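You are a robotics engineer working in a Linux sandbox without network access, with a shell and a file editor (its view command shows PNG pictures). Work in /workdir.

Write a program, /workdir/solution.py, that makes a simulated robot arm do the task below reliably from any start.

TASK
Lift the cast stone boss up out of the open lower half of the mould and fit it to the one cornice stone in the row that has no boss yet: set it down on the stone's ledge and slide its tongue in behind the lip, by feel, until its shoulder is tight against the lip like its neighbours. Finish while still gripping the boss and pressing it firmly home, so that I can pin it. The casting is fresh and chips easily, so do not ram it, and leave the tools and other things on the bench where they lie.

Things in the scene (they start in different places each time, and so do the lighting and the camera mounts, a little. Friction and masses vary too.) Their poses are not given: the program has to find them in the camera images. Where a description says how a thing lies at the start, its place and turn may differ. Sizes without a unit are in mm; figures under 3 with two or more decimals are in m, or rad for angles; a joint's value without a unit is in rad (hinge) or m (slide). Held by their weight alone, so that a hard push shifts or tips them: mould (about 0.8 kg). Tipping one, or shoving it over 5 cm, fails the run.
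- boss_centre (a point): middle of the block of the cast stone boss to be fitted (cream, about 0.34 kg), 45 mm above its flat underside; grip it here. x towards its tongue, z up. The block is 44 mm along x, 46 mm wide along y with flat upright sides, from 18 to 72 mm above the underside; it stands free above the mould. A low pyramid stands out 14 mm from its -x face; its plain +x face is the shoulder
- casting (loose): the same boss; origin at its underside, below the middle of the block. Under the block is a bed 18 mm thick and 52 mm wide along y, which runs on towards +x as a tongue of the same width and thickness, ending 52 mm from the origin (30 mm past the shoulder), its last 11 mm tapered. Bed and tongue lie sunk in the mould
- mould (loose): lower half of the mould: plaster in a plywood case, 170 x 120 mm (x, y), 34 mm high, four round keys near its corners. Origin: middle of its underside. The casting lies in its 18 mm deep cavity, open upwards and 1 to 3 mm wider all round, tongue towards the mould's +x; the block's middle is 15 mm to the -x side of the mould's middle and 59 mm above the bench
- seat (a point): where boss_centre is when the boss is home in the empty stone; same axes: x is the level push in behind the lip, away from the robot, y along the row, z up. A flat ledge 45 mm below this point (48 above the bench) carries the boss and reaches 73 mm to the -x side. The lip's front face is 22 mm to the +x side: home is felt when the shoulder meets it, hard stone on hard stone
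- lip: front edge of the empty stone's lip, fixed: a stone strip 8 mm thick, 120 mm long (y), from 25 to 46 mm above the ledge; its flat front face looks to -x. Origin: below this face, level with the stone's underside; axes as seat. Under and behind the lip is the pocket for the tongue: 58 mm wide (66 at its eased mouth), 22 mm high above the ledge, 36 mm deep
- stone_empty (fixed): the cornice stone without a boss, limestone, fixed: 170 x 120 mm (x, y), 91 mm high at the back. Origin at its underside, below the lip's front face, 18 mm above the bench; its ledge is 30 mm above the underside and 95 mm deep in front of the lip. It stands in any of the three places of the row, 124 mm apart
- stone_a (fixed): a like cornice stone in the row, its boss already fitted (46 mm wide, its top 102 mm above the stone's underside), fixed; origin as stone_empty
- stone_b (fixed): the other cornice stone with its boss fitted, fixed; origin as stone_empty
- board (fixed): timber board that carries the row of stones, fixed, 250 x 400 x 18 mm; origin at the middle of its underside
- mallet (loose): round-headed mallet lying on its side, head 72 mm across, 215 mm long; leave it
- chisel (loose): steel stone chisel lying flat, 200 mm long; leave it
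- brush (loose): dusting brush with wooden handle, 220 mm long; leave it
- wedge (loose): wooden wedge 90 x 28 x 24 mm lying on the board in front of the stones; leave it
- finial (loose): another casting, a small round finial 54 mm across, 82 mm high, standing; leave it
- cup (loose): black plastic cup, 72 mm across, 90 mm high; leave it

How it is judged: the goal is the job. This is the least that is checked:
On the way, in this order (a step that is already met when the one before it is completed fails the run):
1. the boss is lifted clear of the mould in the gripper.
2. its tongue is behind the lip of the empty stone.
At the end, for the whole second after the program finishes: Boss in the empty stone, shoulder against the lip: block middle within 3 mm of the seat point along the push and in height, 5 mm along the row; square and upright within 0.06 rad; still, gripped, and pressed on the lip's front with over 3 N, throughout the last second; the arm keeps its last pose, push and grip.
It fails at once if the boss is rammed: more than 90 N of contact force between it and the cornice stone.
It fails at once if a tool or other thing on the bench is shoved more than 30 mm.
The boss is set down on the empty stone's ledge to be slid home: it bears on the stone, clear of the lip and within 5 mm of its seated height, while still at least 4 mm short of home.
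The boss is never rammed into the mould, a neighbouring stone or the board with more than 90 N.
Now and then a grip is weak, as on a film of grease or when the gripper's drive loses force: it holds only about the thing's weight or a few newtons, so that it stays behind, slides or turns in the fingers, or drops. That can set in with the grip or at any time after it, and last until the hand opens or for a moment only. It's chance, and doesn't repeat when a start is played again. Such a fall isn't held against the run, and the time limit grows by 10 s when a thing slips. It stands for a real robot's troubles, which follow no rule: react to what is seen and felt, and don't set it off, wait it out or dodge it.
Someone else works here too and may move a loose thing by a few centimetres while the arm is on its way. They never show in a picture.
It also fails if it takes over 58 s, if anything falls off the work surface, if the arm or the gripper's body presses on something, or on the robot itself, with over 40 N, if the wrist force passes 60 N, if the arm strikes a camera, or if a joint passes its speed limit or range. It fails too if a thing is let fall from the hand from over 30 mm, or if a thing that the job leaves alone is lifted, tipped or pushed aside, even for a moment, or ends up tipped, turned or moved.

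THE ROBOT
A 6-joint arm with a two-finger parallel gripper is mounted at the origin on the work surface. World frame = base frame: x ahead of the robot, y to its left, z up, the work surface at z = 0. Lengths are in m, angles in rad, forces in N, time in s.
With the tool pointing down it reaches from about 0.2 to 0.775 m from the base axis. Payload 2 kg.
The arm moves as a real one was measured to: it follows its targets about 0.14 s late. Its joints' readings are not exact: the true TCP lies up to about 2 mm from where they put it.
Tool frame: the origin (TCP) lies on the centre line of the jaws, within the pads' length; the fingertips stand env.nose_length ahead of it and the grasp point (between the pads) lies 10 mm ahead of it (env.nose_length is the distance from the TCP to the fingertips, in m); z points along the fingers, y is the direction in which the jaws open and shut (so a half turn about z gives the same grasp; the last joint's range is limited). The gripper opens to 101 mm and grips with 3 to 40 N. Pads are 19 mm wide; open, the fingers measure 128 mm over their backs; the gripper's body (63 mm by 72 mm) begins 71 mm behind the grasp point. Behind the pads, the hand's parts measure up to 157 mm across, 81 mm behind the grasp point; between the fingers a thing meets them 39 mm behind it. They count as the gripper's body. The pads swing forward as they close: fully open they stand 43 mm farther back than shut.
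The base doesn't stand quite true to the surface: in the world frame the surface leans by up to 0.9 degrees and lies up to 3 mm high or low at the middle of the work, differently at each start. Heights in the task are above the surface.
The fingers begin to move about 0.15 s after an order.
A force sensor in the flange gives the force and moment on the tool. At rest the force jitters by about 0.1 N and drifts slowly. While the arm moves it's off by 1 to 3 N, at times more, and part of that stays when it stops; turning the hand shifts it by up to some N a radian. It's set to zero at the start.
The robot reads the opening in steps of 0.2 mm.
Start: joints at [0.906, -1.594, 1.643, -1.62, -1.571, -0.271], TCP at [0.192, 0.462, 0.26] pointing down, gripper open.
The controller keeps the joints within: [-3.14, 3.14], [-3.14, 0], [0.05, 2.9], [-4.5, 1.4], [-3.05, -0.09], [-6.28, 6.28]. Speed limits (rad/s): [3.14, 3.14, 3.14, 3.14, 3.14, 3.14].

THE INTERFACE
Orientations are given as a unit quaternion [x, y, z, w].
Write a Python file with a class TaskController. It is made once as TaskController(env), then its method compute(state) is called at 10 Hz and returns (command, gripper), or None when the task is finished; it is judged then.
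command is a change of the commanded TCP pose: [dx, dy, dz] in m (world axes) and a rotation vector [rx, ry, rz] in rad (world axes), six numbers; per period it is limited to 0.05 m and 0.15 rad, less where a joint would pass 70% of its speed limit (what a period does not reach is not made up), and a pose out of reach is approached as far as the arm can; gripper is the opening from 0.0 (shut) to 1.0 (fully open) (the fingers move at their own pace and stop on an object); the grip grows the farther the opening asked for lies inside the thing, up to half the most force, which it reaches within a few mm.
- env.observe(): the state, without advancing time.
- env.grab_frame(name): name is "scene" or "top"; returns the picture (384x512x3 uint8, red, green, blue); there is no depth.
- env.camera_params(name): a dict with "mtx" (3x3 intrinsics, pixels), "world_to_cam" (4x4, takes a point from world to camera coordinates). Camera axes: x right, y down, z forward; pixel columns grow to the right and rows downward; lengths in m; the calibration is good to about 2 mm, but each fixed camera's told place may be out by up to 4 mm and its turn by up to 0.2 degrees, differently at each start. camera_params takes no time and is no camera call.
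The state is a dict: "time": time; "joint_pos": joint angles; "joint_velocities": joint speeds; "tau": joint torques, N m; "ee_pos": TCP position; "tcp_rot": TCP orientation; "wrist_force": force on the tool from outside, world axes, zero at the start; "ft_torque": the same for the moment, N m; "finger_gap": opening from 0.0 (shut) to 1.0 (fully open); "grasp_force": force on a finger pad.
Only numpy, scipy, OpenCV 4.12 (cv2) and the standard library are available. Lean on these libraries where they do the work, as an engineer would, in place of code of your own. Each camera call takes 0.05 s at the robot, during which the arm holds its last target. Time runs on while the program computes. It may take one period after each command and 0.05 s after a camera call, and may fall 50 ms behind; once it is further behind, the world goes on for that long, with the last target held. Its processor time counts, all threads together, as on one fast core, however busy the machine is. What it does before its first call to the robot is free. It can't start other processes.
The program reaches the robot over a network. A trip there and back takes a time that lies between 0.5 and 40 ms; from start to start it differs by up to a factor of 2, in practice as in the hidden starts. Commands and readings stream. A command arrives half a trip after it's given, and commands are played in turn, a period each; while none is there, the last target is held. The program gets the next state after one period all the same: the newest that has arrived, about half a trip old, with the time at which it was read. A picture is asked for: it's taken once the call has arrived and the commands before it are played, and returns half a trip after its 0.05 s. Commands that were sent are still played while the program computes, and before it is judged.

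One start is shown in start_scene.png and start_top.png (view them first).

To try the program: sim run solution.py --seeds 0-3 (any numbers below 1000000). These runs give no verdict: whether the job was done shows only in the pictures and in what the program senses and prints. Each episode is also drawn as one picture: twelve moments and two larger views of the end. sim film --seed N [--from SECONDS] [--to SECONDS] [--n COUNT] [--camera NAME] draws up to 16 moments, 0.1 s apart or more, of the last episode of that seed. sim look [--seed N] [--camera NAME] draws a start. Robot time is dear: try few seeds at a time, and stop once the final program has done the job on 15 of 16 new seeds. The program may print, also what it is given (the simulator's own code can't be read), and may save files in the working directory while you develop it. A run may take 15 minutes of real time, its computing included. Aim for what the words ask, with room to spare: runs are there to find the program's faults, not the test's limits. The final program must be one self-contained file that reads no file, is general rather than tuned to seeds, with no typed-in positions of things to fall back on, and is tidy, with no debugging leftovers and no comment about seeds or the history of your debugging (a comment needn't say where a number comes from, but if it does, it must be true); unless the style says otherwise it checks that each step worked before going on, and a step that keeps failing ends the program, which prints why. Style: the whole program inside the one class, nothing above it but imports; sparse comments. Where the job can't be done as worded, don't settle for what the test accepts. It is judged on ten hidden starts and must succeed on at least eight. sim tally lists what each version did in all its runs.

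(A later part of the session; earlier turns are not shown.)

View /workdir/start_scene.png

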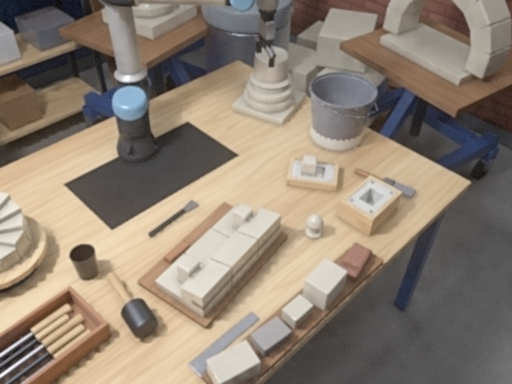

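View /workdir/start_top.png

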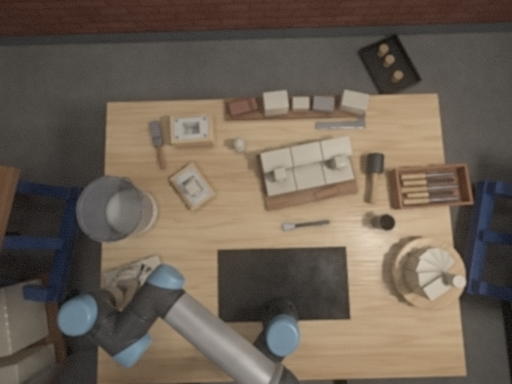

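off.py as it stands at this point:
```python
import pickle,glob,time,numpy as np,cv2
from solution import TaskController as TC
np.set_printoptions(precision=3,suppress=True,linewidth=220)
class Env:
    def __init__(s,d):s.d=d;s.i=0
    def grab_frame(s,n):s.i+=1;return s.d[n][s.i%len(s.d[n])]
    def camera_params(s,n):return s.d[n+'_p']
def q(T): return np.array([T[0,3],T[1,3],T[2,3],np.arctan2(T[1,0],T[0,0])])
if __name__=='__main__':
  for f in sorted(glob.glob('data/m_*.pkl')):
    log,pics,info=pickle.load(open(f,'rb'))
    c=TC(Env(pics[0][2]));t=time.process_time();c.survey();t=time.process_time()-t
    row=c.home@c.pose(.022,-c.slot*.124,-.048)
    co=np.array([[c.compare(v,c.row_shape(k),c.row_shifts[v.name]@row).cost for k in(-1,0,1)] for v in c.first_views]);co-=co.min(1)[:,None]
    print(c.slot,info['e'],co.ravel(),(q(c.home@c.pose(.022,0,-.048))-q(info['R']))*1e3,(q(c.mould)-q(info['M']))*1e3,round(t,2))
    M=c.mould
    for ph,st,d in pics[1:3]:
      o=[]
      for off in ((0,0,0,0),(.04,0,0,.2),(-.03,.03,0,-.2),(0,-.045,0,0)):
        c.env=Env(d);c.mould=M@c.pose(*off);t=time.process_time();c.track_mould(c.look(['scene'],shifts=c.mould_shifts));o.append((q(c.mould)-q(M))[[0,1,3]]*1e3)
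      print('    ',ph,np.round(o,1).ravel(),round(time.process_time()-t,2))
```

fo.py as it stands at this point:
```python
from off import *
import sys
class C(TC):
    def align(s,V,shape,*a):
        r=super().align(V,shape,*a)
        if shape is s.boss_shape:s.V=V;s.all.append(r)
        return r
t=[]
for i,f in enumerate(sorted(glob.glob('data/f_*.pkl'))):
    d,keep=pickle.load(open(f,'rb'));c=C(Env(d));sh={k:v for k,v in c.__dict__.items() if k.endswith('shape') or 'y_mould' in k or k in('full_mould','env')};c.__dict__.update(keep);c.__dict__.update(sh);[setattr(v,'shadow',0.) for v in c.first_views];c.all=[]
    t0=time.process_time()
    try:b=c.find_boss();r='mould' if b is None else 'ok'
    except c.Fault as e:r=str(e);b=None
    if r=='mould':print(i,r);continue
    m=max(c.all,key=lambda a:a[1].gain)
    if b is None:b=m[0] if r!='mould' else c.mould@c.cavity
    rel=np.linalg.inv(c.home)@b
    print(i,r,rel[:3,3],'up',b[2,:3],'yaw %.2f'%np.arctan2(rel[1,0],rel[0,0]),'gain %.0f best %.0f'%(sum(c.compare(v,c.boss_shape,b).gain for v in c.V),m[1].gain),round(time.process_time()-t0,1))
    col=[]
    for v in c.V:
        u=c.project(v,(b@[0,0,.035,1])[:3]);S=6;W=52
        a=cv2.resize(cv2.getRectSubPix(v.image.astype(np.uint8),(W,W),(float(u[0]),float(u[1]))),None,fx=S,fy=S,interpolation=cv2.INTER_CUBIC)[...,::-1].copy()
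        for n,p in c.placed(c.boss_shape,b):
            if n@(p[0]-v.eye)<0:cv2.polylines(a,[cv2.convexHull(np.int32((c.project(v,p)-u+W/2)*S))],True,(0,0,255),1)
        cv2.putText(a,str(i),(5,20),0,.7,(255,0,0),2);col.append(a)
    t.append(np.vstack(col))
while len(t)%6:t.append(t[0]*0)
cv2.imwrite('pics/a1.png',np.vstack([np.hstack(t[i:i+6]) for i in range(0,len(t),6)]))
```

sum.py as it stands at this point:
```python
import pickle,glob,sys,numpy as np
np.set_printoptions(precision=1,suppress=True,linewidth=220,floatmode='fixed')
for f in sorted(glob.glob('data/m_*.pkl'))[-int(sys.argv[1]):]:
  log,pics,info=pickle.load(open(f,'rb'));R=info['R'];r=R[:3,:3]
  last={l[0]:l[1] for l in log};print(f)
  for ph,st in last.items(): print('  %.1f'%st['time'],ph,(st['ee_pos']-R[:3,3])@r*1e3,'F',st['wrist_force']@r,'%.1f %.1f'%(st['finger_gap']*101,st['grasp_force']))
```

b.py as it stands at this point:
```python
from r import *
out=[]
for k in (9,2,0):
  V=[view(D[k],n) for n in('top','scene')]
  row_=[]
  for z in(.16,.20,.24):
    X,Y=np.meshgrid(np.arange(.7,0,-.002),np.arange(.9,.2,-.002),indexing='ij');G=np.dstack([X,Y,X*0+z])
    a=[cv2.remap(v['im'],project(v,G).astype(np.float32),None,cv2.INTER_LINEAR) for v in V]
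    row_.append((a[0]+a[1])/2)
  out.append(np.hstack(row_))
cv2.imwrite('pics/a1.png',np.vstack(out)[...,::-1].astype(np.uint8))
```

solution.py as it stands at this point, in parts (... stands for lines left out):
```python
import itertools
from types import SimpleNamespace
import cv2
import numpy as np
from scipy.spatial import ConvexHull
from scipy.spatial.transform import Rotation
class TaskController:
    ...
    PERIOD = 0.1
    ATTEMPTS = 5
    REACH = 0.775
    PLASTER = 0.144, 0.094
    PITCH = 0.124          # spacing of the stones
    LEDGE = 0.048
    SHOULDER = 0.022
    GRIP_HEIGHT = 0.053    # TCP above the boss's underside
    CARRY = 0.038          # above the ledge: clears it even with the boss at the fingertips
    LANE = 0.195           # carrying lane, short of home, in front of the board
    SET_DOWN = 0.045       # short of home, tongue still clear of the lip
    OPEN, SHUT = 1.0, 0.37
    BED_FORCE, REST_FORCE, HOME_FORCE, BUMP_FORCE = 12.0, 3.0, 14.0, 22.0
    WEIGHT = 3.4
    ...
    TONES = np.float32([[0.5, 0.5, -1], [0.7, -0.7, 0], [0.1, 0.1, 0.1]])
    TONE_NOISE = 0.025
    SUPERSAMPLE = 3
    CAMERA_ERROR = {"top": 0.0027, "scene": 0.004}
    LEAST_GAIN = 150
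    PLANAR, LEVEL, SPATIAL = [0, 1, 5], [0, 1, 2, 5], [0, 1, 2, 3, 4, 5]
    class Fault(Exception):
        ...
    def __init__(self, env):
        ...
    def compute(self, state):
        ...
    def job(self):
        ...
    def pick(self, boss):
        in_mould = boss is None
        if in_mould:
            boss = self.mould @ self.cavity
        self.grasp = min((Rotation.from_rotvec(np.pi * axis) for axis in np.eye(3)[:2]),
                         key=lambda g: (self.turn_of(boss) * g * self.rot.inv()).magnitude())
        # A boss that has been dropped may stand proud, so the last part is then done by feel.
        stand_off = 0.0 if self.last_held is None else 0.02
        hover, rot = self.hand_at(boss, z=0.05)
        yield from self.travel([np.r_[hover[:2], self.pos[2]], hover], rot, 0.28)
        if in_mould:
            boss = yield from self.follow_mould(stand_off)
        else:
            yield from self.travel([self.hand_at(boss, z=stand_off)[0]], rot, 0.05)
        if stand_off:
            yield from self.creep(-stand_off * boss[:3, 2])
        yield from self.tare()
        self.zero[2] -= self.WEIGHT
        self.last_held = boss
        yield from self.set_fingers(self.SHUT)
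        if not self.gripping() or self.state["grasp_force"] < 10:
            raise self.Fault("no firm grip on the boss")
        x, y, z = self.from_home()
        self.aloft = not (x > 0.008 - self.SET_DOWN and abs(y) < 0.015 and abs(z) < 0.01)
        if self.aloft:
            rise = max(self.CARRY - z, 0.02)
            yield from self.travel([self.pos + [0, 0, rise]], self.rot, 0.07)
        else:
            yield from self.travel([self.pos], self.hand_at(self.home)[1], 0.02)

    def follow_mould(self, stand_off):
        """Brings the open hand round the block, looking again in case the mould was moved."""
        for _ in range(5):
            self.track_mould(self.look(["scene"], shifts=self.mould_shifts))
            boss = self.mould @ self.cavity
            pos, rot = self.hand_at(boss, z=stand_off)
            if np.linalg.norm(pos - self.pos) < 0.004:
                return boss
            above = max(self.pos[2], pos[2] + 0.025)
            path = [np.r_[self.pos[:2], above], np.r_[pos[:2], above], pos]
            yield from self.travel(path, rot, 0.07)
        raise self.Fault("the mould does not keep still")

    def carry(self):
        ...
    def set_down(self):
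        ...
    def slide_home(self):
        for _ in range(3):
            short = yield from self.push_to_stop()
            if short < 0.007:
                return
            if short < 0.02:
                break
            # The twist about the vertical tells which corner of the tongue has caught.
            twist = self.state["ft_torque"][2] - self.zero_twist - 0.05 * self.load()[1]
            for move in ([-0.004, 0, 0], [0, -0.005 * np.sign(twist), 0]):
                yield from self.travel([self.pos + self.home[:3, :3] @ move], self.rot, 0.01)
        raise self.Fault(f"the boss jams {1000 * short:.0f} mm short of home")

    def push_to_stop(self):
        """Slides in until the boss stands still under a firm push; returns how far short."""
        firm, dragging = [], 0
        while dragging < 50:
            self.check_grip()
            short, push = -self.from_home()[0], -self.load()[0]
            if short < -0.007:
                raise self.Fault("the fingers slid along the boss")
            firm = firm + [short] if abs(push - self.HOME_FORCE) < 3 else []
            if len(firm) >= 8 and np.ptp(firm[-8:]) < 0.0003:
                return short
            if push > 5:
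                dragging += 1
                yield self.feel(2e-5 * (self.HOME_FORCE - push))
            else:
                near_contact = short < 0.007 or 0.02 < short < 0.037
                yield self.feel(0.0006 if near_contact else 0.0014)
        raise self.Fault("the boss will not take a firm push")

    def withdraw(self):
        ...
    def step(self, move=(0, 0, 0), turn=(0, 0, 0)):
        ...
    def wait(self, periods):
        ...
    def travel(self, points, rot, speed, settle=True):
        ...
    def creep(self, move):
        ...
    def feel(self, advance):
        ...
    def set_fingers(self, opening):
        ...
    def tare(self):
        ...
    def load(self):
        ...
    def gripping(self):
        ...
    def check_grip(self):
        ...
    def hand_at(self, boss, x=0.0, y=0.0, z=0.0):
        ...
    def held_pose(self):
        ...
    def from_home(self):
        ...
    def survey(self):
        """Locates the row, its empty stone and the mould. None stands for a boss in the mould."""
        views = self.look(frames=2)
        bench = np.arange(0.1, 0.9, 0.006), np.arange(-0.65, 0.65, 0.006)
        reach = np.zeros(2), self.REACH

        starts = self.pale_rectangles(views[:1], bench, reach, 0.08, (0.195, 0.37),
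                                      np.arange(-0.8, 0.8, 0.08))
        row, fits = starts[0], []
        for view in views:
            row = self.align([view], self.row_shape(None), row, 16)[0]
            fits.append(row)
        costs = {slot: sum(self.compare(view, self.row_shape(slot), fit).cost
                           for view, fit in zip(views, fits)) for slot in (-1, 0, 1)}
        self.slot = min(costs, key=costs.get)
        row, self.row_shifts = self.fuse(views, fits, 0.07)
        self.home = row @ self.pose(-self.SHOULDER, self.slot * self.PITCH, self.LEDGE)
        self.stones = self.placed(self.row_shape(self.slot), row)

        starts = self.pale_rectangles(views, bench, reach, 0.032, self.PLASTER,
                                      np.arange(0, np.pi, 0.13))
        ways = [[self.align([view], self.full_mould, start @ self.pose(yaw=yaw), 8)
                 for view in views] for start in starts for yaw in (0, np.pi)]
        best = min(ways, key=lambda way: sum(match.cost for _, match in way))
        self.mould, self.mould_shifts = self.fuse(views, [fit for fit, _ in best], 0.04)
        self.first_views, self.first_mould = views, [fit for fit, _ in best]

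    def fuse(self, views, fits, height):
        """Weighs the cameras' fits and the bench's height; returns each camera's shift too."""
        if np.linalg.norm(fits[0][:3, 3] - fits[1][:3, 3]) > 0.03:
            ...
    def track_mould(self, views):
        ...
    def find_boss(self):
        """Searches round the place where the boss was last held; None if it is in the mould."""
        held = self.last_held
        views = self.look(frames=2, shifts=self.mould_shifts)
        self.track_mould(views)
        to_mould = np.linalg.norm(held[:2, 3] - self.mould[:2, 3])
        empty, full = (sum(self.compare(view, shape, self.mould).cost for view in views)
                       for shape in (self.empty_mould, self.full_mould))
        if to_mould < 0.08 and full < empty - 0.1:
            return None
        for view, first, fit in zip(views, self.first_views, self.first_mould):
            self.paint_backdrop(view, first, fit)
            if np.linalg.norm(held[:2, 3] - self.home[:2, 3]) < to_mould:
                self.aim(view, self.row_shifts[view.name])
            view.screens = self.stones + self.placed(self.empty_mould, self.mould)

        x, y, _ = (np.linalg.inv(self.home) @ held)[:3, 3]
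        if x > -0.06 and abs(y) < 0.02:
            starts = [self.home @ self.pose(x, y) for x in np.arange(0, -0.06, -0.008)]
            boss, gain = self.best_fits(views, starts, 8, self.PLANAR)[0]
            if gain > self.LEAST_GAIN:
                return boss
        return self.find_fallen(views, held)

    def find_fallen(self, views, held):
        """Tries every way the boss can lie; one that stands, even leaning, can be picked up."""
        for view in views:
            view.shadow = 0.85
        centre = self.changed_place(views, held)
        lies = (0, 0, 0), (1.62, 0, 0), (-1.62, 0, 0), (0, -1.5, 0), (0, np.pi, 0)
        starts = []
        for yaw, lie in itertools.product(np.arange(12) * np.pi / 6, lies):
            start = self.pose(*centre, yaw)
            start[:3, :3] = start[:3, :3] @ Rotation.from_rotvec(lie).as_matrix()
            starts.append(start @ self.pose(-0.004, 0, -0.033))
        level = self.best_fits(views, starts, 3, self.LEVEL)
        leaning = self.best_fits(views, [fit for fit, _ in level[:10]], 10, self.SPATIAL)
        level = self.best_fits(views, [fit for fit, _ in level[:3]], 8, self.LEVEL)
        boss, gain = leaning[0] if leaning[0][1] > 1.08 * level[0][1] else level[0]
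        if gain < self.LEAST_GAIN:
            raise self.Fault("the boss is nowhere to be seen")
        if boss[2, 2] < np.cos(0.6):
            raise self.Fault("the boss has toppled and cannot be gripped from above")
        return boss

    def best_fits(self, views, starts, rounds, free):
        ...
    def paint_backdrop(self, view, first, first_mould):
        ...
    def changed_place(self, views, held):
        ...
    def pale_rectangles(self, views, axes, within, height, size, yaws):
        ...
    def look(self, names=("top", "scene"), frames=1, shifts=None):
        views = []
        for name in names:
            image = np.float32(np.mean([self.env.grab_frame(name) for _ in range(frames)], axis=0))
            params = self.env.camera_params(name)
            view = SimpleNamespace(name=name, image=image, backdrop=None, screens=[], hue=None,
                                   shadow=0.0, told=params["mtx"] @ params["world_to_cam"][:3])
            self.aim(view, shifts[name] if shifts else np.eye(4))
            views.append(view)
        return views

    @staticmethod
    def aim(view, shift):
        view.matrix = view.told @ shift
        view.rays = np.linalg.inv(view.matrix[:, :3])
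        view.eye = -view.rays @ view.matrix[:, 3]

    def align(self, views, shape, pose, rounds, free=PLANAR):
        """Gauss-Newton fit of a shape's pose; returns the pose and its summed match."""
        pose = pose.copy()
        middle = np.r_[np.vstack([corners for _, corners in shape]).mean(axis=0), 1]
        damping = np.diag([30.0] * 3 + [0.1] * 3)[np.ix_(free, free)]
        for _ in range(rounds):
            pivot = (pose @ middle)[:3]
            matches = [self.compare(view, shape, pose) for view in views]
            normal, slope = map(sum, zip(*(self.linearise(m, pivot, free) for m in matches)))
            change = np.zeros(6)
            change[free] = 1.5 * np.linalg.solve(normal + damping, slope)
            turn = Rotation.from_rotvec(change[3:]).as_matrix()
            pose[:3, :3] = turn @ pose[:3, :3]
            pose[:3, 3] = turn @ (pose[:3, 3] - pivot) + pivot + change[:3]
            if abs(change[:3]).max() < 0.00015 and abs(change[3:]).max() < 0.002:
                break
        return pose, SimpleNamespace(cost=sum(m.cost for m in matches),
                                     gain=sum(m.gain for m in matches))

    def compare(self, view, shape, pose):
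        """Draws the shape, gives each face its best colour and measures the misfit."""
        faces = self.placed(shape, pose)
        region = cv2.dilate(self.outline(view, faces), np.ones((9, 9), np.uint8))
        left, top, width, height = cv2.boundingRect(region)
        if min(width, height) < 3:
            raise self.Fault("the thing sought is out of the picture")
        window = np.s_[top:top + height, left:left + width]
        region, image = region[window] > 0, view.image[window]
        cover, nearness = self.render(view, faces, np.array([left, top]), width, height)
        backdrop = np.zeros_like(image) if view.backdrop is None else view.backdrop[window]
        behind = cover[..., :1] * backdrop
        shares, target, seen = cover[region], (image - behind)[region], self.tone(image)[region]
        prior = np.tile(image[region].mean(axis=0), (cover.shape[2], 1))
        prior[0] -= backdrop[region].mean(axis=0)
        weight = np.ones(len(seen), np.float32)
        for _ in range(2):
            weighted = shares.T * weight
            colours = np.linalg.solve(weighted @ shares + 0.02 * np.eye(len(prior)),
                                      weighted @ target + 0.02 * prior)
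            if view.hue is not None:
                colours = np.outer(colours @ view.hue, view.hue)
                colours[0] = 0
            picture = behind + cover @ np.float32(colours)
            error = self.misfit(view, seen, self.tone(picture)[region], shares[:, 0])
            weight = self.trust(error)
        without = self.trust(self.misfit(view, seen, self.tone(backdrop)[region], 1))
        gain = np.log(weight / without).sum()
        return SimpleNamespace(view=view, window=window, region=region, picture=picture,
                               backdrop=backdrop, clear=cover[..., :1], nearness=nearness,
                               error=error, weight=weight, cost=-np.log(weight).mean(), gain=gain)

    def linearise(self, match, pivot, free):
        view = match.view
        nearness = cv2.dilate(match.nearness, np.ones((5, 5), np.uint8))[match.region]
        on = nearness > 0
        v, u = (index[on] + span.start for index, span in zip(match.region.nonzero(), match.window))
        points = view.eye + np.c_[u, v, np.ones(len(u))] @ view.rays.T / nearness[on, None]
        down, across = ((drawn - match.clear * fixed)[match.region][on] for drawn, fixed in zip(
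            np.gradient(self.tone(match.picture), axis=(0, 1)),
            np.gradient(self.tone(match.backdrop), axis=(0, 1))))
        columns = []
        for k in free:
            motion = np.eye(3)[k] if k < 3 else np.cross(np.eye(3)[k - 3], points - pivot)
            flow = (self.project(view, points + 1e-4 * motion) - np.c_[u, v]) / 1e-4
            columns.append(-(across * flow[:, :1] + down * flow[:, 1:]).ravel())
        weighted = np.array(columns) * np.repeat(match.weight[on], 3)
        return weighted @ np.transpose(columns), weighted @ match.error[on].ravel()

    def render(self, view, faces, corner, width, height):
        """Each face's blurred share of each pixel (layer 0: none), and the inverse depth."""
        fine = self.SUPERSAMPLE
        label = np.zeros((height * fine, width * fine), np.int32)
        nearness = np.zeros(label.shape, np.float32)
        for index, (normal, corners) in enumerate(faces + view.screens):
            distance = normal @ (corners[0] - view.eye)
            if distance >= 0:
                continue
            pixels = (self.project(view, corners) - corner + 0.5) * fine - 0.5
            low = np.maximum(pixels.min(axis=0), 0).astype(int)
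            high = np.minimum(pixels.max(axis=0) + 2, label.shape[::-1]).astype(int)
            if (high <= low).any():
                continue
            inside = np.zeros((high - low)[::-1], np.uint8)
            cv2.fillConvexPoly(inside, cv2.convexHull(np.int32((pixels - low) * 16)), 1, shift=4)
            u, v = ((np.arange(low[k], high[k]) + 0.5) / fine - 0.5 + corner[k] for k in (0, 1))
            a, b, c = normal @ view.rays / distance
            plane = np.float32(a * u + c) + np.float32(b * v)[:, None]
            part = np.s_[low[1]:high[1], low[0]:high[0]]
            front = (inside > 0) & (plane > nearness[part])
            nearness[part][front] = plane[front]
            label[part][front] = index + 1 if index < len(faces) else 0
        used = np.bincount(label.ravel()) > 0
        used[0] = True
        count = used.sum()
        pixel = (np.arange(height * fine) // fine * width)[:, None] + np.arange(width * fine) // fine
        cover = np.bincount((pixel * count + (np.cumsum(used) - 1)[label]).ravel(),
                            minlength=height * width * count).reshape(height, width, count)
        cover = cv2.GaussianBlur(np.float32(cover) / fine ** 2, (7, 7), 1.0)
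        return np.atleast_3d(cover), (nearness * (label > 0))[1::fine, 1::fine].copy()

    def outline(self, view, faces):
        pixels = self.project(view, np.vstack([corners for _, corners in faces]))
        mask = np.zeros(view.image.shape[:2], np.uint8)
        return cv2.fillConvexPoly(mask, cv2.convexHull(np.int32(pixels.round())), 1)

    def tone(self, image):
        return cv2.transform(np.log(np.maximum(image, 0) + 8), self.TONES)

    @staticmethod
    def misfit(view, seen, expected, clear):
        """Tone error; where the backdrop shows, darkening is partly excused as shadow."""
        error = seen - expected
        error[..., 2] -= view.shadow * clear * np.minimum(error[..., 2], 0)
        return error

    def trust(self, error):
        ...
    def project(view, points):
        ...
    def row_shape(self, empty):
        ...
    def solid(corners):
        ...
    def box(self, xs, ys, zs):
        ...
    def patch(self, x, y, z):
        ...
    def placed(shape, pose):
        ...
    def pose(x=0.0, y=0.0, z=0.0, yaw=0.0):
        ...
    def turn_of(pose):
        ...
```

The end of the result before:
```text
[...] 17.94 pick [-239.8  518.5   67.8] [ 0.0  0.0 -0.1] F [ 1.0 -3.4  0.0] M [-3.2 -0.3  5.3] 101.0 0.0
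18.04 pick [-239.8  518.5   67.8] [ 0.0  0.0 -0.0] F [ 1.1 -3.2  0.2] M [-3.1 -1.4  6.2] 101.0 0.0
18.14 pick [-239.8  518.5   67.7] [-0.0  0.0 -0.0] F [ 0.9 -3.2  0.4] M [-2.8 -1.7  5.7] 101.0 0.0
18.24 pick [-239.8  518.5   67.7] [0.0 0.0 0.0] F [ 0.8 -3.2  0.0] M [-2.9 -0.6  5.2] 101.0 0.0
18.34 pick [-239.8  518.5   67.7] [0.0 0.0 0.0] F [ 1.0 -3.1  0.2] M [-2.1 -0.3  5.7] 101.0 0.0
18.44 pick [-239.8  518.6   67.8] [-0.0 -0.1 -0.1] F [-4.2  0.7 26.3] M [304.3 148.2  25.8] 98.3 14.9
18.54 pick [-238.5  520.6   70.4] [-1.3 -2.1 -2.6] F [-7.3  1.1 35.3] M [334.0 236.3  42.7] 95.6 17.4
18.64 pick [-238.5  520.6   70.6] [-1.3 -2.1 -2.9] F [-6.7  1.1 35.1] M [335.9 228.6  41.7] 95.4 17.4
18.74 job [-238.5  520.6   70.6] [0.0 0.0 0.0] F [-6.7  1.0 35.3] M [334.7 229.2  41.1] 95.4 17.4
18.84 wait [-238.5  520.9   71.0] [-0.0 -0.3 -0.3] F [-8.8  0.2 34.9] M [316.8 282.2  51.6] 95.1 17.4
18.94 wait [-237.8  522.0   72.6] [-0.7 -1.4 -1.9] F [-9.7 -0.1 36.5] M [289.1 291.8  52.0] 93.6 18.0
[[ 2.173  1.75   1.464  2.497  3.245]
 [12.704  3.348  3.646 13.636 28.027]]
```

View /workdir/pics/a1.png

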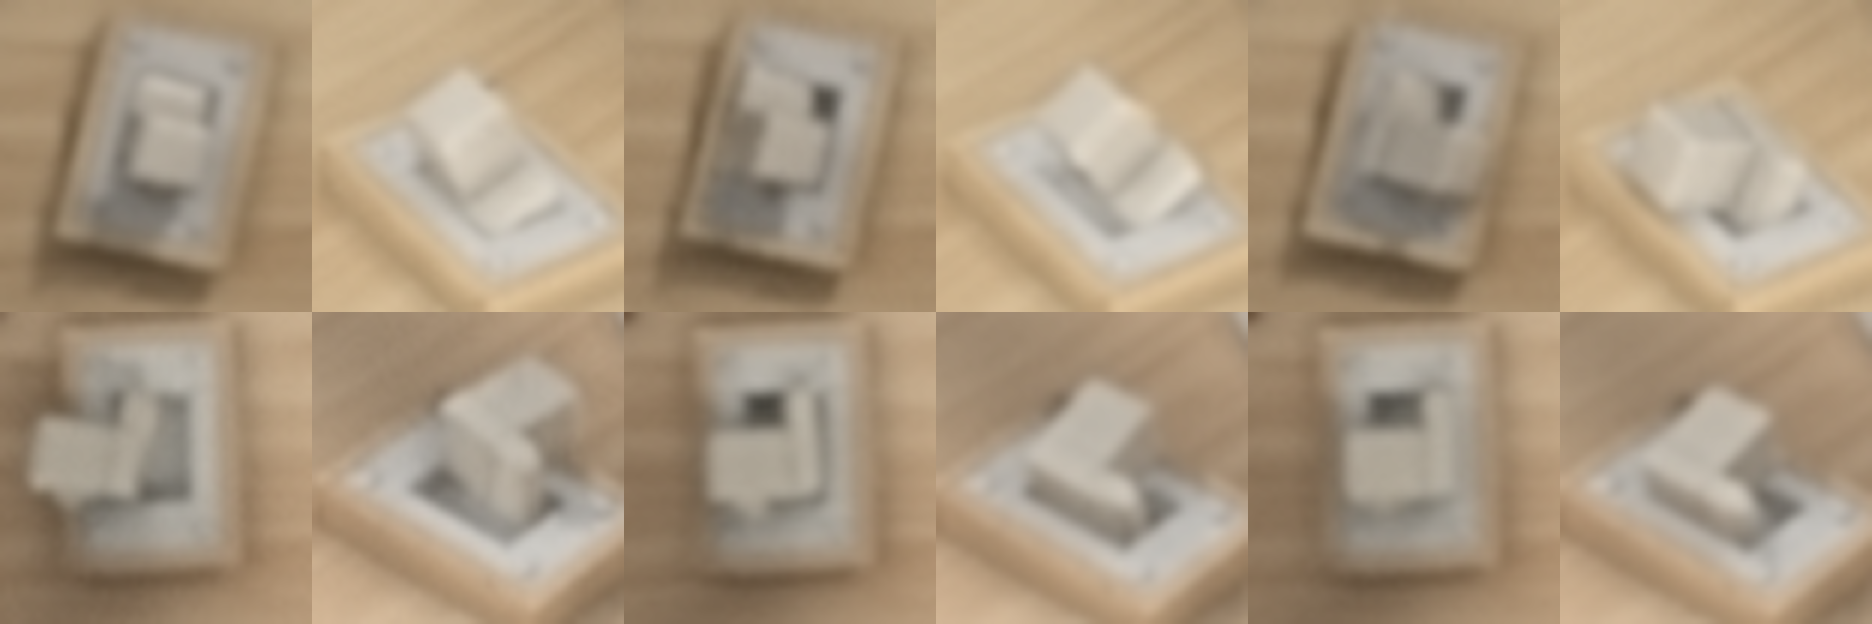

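```bash
cd /workdir; python3 - <<'E'
s=open('solution.py').read()
def rep(a,b):
    global s
    assert s.count(a)==1,a
    s=s.replace(a,b)
rep('''        empty, full = (sum(self.compare(view, shape, self.mould).cost for view in views)
                       for shape in (self.empty_mould, self.full_mould))
        if to_mould < 0.08 and full < empty - 0.1:
            return None
''','''        if to_mould < 0.08:
            boss = self.find_on_mould(views)
            if boss is not None:
                offset = np.linalg.inv(self.mould @ self.cavity) @ boss
                moved = np.linalg.norm((offset @ [0, 0, 0.06, 1])[:3] - [0, 0, 0.06])
                return None if moved < 0.006 else self.standing(boss)
''')
rep('''    def find_fallen(self''','''    def find_on_mould(self, views):
        """Tries the boss in the cavity, cocked on its rim and on top; None if it is not there."""
        empty = sum(self.compare(view, self.empty_mould, self.mould).cost for view in views)
        starts = [self.pose()]
        starts += [self.tipped(0.4 * side, 0, 0, 0.006 * side, 0.009) for side in (1, -1)]
        starts += [self.tipped(0, 0.25, -0.004, 0, 0.013), self.tipped(0, -0.25, 0.004, 0, 0.006)]
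        starts += [self.pose(x, y, 0.018) for x in (-0.012, 0.012) for y in (-0.012, 0.012)]
        starts += [self.tipped(roll * side, 0, 0, y * side, z) for side in (1, -1)
                   for roll, y, z in ((0.9, 0.005, 0.02), (1.6, 0.0, 0.044), (1.6, -0.025, 0.044))]
        for view in views:
            view.scenery = self.placed(self.empty_mould, self.mould)
        fits = [self.align(views, self.boss_shape, self.mould @ self.cavity @ start, 7,
                           self.SPATIAL if index else self.PLANAR)
                for index, start in enumerate(starts)]
        for view in views:
            view.scenery = []
        print('   ',round(empty,2),np.array([m.cost for _,m in fits]))
        boss, match = min(fits, key=lambda fit: fit[1].cost)
        if fits[0][1].cost < match.cost + 0.03:
            boss = fits[0][0]
        return boss if match.cost < empty - 0.15 else None

    def standing(self, boss):
        if boss[2, 2] < np.cos(0.65):
            raise self.Fault("the boss has toppled and cannot be gripped from above")
        return boss

    def find_fallen(self''')
rep('''        if boss[2, 2] < np.cos(0.6):
            raise self.Fault("the boss has toppled and cannot be gripped from above")
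        return boss
''','''        return self.standing(boss)
''')
rep('''    @staticmethod
    def turn_of''','''    def tipped(self, roll, pitch, x=0.0, y=0.0, z=0.0):
        pose = self.pose(x, y, z)
        pose[:3, :3] = Rotation.from_rotvec([roll, pitch, 0]).as_matrix()
        return pose

    @staticmethod
    def turn_of''')
rep('''        lies = (0, 0, 0), (1.62, 0, 0), (-1.62, 0, 0), (0, -1.5, 0), (0, np.pi, 0)
        starts = []
        for yaw, lie in itertools.product(np.arange(12) * np.pi / 6, lies):
            start = self.pose(*centre, yaw)
            start[:3, :3] = start[:3, :3] @ Rotation.from_rotvec(lie).as_matrix()
            starts.append(start @ self.pose(-0.004, 0, -0.033))
''','''        lies = (0, 0), (1.62, 0), (-1.62, 0), (0, -1.5), (0, np.pi)
        starts = [self.pose(*centre, yaw) @ self.tipped(*lie) @ self.pose(-0.004, 0, -0.033)
                  for yaw in np.arange(12) * np.pi / 6 for lie in lies]
''')
rep("shadow=0.0, told=","shadow=0.0, scenery=[],\n                                   told=")
rep("self.outline(view, faces), np.ones((9","self.outline(view, faces + view.scenery), np.ones((9")
rep("enumerate(faces + view.screens):","enumerate(coloured + view.screens):")
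rep("        label = np.zeros((height * fine","        coloured = faces + view.scenery\n        label = np.zeros((height * fine")
rep('''index + 1 if index < len(faces) else 0
''','''index + 1 if index < len(coloured) else 0
        nearness *= (label > 0) & (label <= len(faces))
''')
rep("(nearness * (label > 0))[1::fine","nearness[1::fine")
open('solution.py','w').write(s)
E
cat > fm.py <<'E'
from off import *
from types import SimpleNamespace as NS
def draw(c,V,b,i):
    col=[]
    for v in V:
        u=c.project(v,(c.mould@[0,0,.05,1])[:3]);S=6;W=52
        a=cv2.resize(cv2.getRectSubPix(v.image.astype(np.uint8),(W,W),(float(u[0]),float(u[1]))),None,fx=S,fy=S,interpolation=cv2.INTER_CUBIC)[...,::-1].copy()
        if b is not None:
          for n,p in c.placed(c.boss_shape,b):
            if n@(p[0]-v.eye)<0:cv2.polylines(a,[cv2.convexHull(np.int32((c.project(v,p)-u+W/2)*S))],True,(0,0,255),1)
        cv2.putText(a,str(i),(5,20),0,.7,(255,0,0),2);col.append(a)
    return np.vstack(col)
def envof(d):
    o={}
    for n,(im,P) in d.items(): o[n]=[im];o[n+'_p']=dict(mtx=np.eye(3),world_to_cam=P)
    return Env(o)
cases=[]
for f in sorted(glob.glob('data/f_*.pkl')):
    d,k=pickle.load(open(f,'rb'))
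    if np.linalg.norm(k['last_held'][:2,3]-k['mould'][:2,3])<.08:
        c=TC(Env(d));c.mould=k['mould'];c.mould_shifts=k['mould_shifts'];cases.append(c)
for f in sorted(glob.glob('data/m_*.pkl')):
    log,pics,info=pickle.load(open(f,'rb'))
    for k,h,m in info.get('finds',[])[:2]:
        if np.linalg.norm(h[:2,3]-m[:2,3])<.08:
            c=TC(envof(pics[0][2]));c.survey();c.env=envof(pics[k][2]);cases.append(c)
t=[]
for i,c in enumerate(cases):
    V=c.look(frames=2,shifts=c.mould_shifts);c.track_mould(V);t0=time.process_time();b=c.find_on_mould(V)
    if b is not None:
        r=np.linalg.inv(c.mould@c.cavity)@b;print(i,r[:3,3]*1e3,c.turn_of(r).as_rotvec(),round(time.process_time()-t0,1))
    t.append(draw(c,V,b,i))
while len(t)%6:t.append(t[0]*0)
cv2.imwrite('pics/a1.png',np.vstack([np.hstack(t[i:i+6]) for i in range(0,len(t),6)]))
E
OPENBLAS_NUM_THREADS=1 python3 fm.py
```

View /workdir/pics/a1.png

```text
    2.15 [1.612 1.739 1.765 1.724 1.777 1.827 1.917 1.714 1.88  1.798 1.849 1.944 1.874 2.085 2.13 ]
0 [-0.236 -2.815  0.   ] [0.    0.    0.022] 1.4
    1.71 [1.508 1.383 1.486 1.57  1.439 1.53  1.504 1.535 1.527 1.491 1.585 1.889 1.703 1.562 1.543]
1 [-26.56    7.896   4.983] [0.354 0.402 0.087] 1.2
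    2.42 [2.057 2.17  2.313 2.04  2.232 2.236 2.351 2.068 2.401 2.086 2.192 2.217 2.397 2.643 2.62 ]
2 [ 1.085 -1.917  0.   ] [0.    0.    0.015] 1.0
    2.33 [2.185 2.201 2.004 2.132 2.195 2.248 1.953 2.258 2.011 2.326 2.564 2.313 1.77  1.71  1.72 ]
3 [-13.261   8.91   37.701] [-1.537  0.231  0.158] 1.4
    2.04 [1.705 1.802 1.738 1.711 1.74  1.739 1.644 1.685 1.722 1.904 2.019 2.237 1.56  1.768 1.677]
4 [ -1.955 -18.218  15.963] [-1.153 -0.01  -0.172] 1.1
    1.78 [1.366 1.554 1.592 1.369 1.443 1.545 1.59  1.399 1.628 1.584 1.769 1.846 1.66  1.844 1.747]
5 [ 1.206 -1.898 -0.   ] [0.    0.    0.019] 1.3
    1.63 [1.677 1.733 1.804 1.715 1.71  1.632 1.785 1.686 1.809 1.619 1.855 1.741 1.679 1.921 1.868]
    1.63 [1.675 1.736 1.802 1.717 1.707 1.635 1.786 1.681 1.809 1.621 1.86  1.736 1.681 1.917 1.865]
    1.95 [1.644 1.662 1.729 1.735 1.767 1.796 1.759 1.893 1.867 1.748 1.815 1.82  1.651 1.771 1.942]
8 [-0.942 -3.852  0.   ] [ 0.     0.    -0.093] 1.2
    1.72 [1.524 1.405 1.505 1.598 1.459 1.565 1.514 1.585 1.559 1.51  1.611 1.903 1.724 1.587 1.566]
9 [-25.717   7.298   4.938] [0.346 0.389 0.078] 1.8
    1.94 [1.72  1.547 1.57  1.778 1.621 1.784 1.686 1.742 1.675 1.682 1.819 2.073 1.753 1.563 1.594]
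10 [-6.299 20.26   9.029] [0.51  0.122 0.05 ] 1.9
    2.25 [1.936 2.017 1.782 1.926 1.913 2.051 1.806 1.965 1.771 2.066 2.204 2.418 1.7   1.567 1.755]
11 [-4.597 -3.341 38.482] [-1.498  0.169 -0.074] 1.6
    2.01 [1.694 1.75  1.669 1.682 1.705 1.728 1.66  1.727 1.674 1.809 1.993 2.232 1.512 1.743 1.632]
12 [ -2.083 -21.142  17.807] [-1.238 -0.078  0.037] 0.9
    1.59 [1.26  1.289 1.288 1.302 1.347 1.355 1.332 1.315 1.322 1.353 1.495 1.581 1.313 1.25  1.335]
13 [ 1.173 -3.763  0.   ] [ 0.     0.    -0.031] 0.9
```

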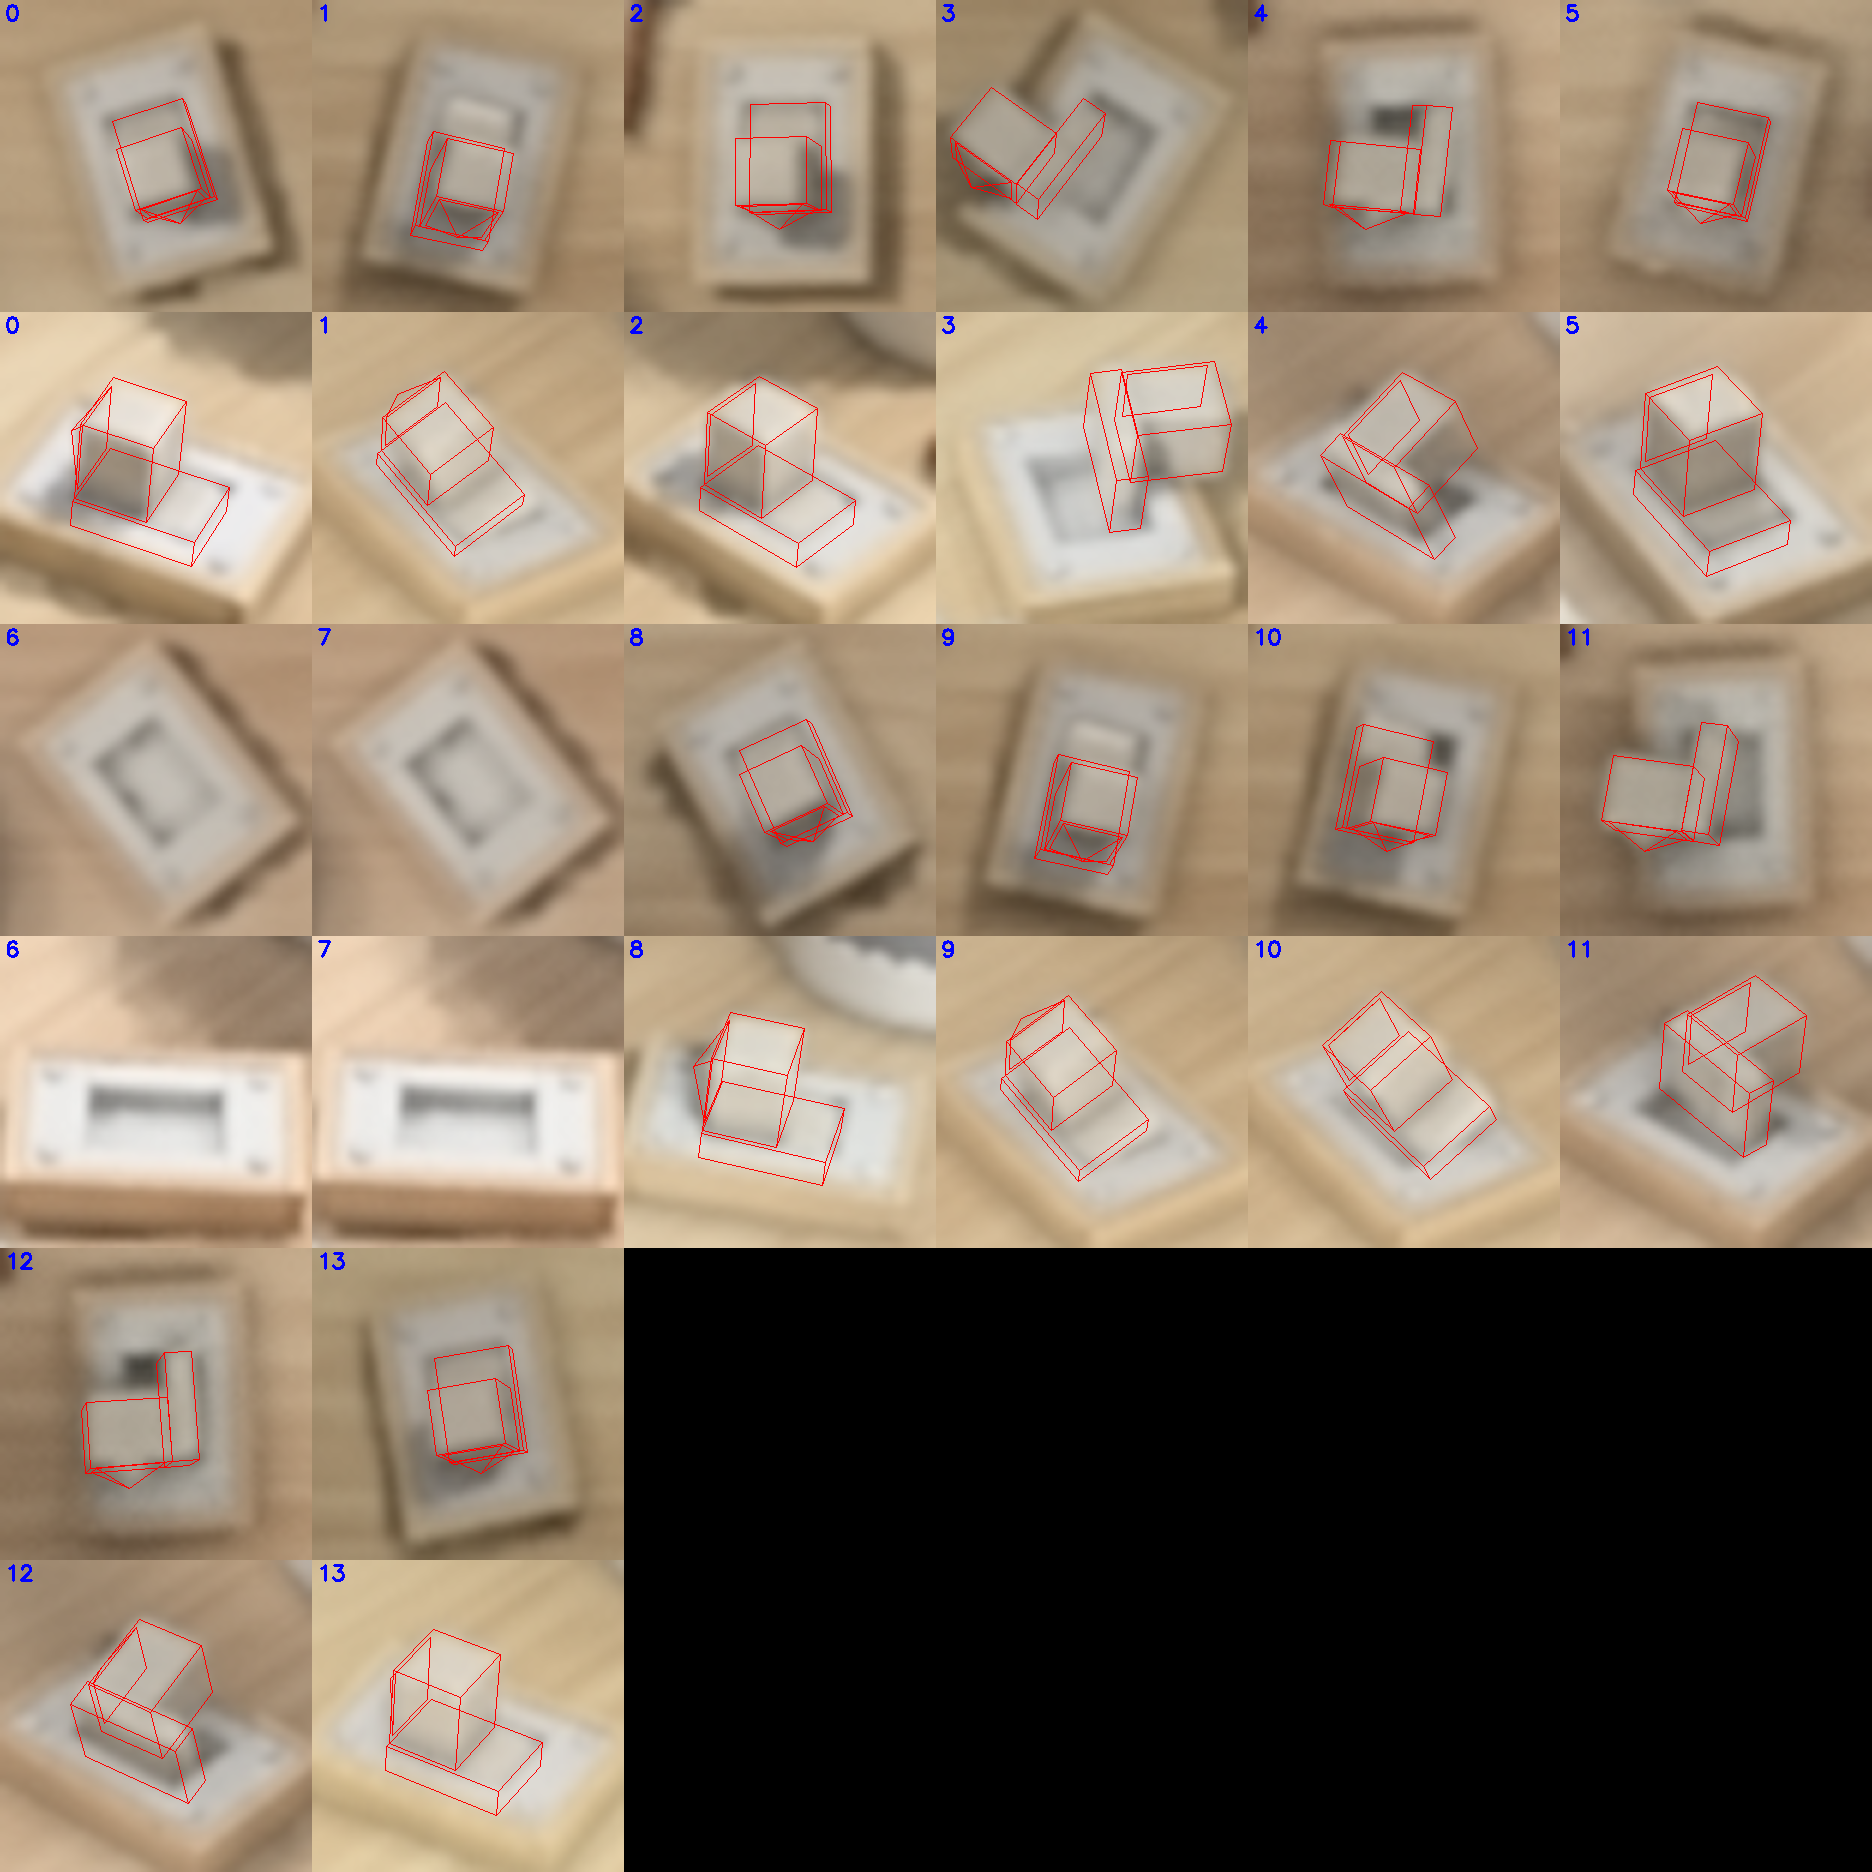

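```bash
cd /workdir; python3 - <<'E'
s=open('solution.py').read()
def rep(a,b):
    global s
    assert s.count(a)==1,a
    s=s.replace(a,b)
a=s.index('        if to_mould < 0.08:');b=s.index('        for view, first, fit in zip(views, self.first_views')
s=s[:a]+'''        if to_mould < 0.08:
            boss = self.find_on_mould(views)
            if boss is not None:
                return boss
'''+s[b:]
a=s.index('    def find_on_mould');b=s.index('    def standing')
s=s[:a]+'''    def find_on_mould(self, views):
        """Tries the boss in the cavity, cocked on its rim and on top; None if it is not there."""
        seated = self.mould @ self.cavity
        empty, full = (sum(self.compare(view, shape, self.mould).cost for view in views)
                       for shape in (self.empty_mould, self.full_mould))
        if full < min(self.seated_cost + 0.04, empty - 0.15):
            return seated
        starts = [(self.pose(x, y, 0.018), self.PLANAR)
                  for x in (-0.012, 0.012) for y in (-0.012, 0.012)]
        starts += [(self.tipped(0, pitch, x, 0, z), self.LEVEL + [4])
                   for pitch, x, z in ((0.25, -0.004, 0.013), (-0.25, 0.004, 0.006))]
        starts += [(self.tipped(roll * side, 0, 0, y * side, z), self.LEVEL + [3])
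                   for roll, y, z in ((0.4, 0.006, 0.009), (1.1, 0.015, 0.018),
                                      (1.6, 0, 0.044), (1.6, -0.025, 0.044)) for side in (1, -1)]
        for view in views:
            view.scenery = self.placed(self.empty_mould, self.mould)
        fits = [self.align(views, self.boss_shape, seated @ start, 8, free, seated[:3, :3])
                for start, free in starts]
        for view in views:
            view.scenery = []
        boss, match = min(fits, key=lambda fit: fit[1].cost)
        if min(match.cost, full) > empty - 0.15:
            return None
        return seated if full < match.cost + 0.06 else self.standing(boss)

'''+s[b:]
rep('''        """Searches round the place where the boss was last held; None if it is in the mould."""''','''        """Searches round the place where the boss was last held."""''')
rep('''        """Locates the row, its empty stone and the mould. None stands for a boss in the mould."""''','''        """Locates the row, its empty stone and the mould; returns the boss's pose."""''')
rep('''[fit for fit, _ in best]

''','''[fit for fit, _ in best]
        self.seated_cost = sum(match.cost for _, match in best)
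        return self.mould @ self.cavity

''')
rep('''        in_mould = boss is None
        if in_mould:
            boss = self.mould @ self.cavity
''','''        in_mould = np.allclose(boss, self.mould @ self.cavity)
''')
rep('''rounds, free=PLANAR):
        """Gauss-Newton fit of a shape's pose; returns the pose and its summed match."""''','''rounds, free=PLANAR, axes=np.eye(3)):
        """Gauss-Newton fit of a pose; `free` lists shifts along (0-2) and turns about `axes`."""''')
rep('''            normal, slope = map(sum, zip(*(self.linearise(m, pivot, free) for m in matches)))
            change = np.zeros(6)
            change[free] = 1.5 * np.linalg.solve(normal + damping, slope)
''','''            normal, slope = map(sum, zip(*(self.linearise(m, pivot, twists) for m in matches)))
            change = 1.5 * np.linalg.solve(normal + damping, slope) @ twists
''')
rep('''        damping = np.diag([30.0] * 3 + [0.1] * 3)[np.ix_(free, free)]
''','''        twists = np.kron(np.eye(2), axes.T)[free]
        damping = np.diag(np.repeat([30.0, 0.1], 3)[free])
''')
rep("def linearise(self, match, pivot, free)","def linearise(self, match, pivot, twists)")
rep('''        for k in free:
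            motion = np.eye(3)[k] if k < 3 else np.cross(np.eye(3)[k - 3], points - pivot)
''','''        for twist in twists:
            motion = twist[:3] + np.cross(twist[3:], points - pivot)
''')
rep("if short < -0.007:","if short < -0.0085:")
rep("if short < 0.007:\n                return","if short < 0.006:\n                return")
open('solution.py','w').write(s)
m=open('fm.py').read()
m=m.replace("c.mould_shifts=k['mould_shifts'];","c.mould_shifts=k['mould_shifts'];[(setattr(v,'shadow',0.),setattr(v,'scenery',[])) for v in k['first_views']];c.seated_cost=sum(c.compare(v,c.full_mould,f).cost for v,f in zip(k['first_views'],k['first_mould']));").replace("    V=c.look","    c.standing=lambda b:b\n    V=c.look")
open('fm.py','w').write(m)
E
OPENBLAS_NUM_THREADS=1 python3 fm.py
r(){ python3 mk.py "$1" 0.5; sim run dev.py --seeds $2 | grep -vE "drawn|printed|^[0-9]+ run"; }
r "ph=='pick' and s.aloft and z>0.0" 28-30
```

```text
0 [0. 0. 0.] [0. 0. 0.] 0.0
1 [-0.529 10.292  2.28 ] [0.385 0.002 0.012] 1.3
2 [0. 0. 0.] [0. 0. 0.] 0.0
3 [-2.555  8.496 51.137] [-1.773 -0.055  0.058] 1.4
4 [ -5.507 -22.003  19.99 ] [-1.252  0.075 -0.121] 1.2
5 [0. 0. 0.] [0. 0. 0.] 0.0
8 [0. 0. 0.] [ 0.  0. -0.] 0.0
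9 [-0.626  8.213  1.403] [0.348 0.002 0.007] 1.5
10 [ 0.571 23.798  7.868] [0.54  0.    0.028] 1.4
11 [-4.698 -3.205 37.95 ] [-1.494  0.14  -0.135] 1.4
12 [ -2.876 -23.765  21.073] [-1.277 -0.044  0.075] 1.2
13 [0. 0. 0.] [0. 0. 0.] 0.0
seed 28: ran (37.18 s, 1.27 s of it while the program computed)
  peaks (forces smoothed over 0.04 s; joint_speed as a share of its limit): {'wrist_N': 14.19, 'joint_speed': 0.28}
    inject pick 6.6167 [-0.301  0.241  0.001]
    6.8 s: the boss has left the fingers
    found (array([-0.3023,  0.2514, -0.0301]), array([0.36, 0.01, 0.08])) 1.3
    The boss is home, gripped and pressed against the lip.
    end: from home [ 1.  -0.7 -5.1] load [-12.4  -0.9   5.8] peaks {'set_down': 16, 'slide_home': 16}
    data/m_1799217689657917605.pkl
seed 29: ran (78.66 s, 1.64 s of it while the program computed)
  peaks (forces smoothed over 0.04 s; joint_speed as a share of its limit): {'wrist_N': 16.59, 'joint_speed': 0.27}
    inject pick 6.7667 [-0.094  0.38   0.003]
    7.0 s: the boss has left the fingers
    found (array([-0.0942,  0.3781, -0.0344]), array([0.  , 0.  , 0.16])) 0.2
    38.7 s: the boss will not take a firm push
    found (array([0.0012, 0.0002, 0.    ]), array([0.  , 0.  , 0.01])) 1.1
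    59.8 s: the boss will not take a firm push
    found (array([ 0.0012, -0.0011,  0.    ]), array([0., 0., 0.])) 0.6
    The boss is home, gripped and pressed against the lip.
    end: from home [ 2.4 -0.9  0.4] load [-12.4  -0.2   5.3] peaks {'set_down': 17, 'slide_home': 19}
    data/m_1799217751597853645.pkl
seed 30: ran (37.11 s, 0.8 s of it while the program computed)
  peaks (forces smoothed over 0.04 s; joint_speed as a share of its limit): {'wrist_N': 18.08, 'joint_speed': 0.5}
    inject pick 7.15 [-0.072  0.353  0.002]
    7.3 s: the boss has left the fingers
    found (array([-0.0732,  0.3512, -0.0349]), array([ 0.  ,  0.  , -0.56])) 0.1
    The boss is home, gripped and pressed against the lip.
    end: from home [2.9 0.6 3.6] load [-13.1  -0.8   4.6] peaks {'set_down': 17, 'slide_home': 21}
    data/m_1799217683262930550.pkl
```

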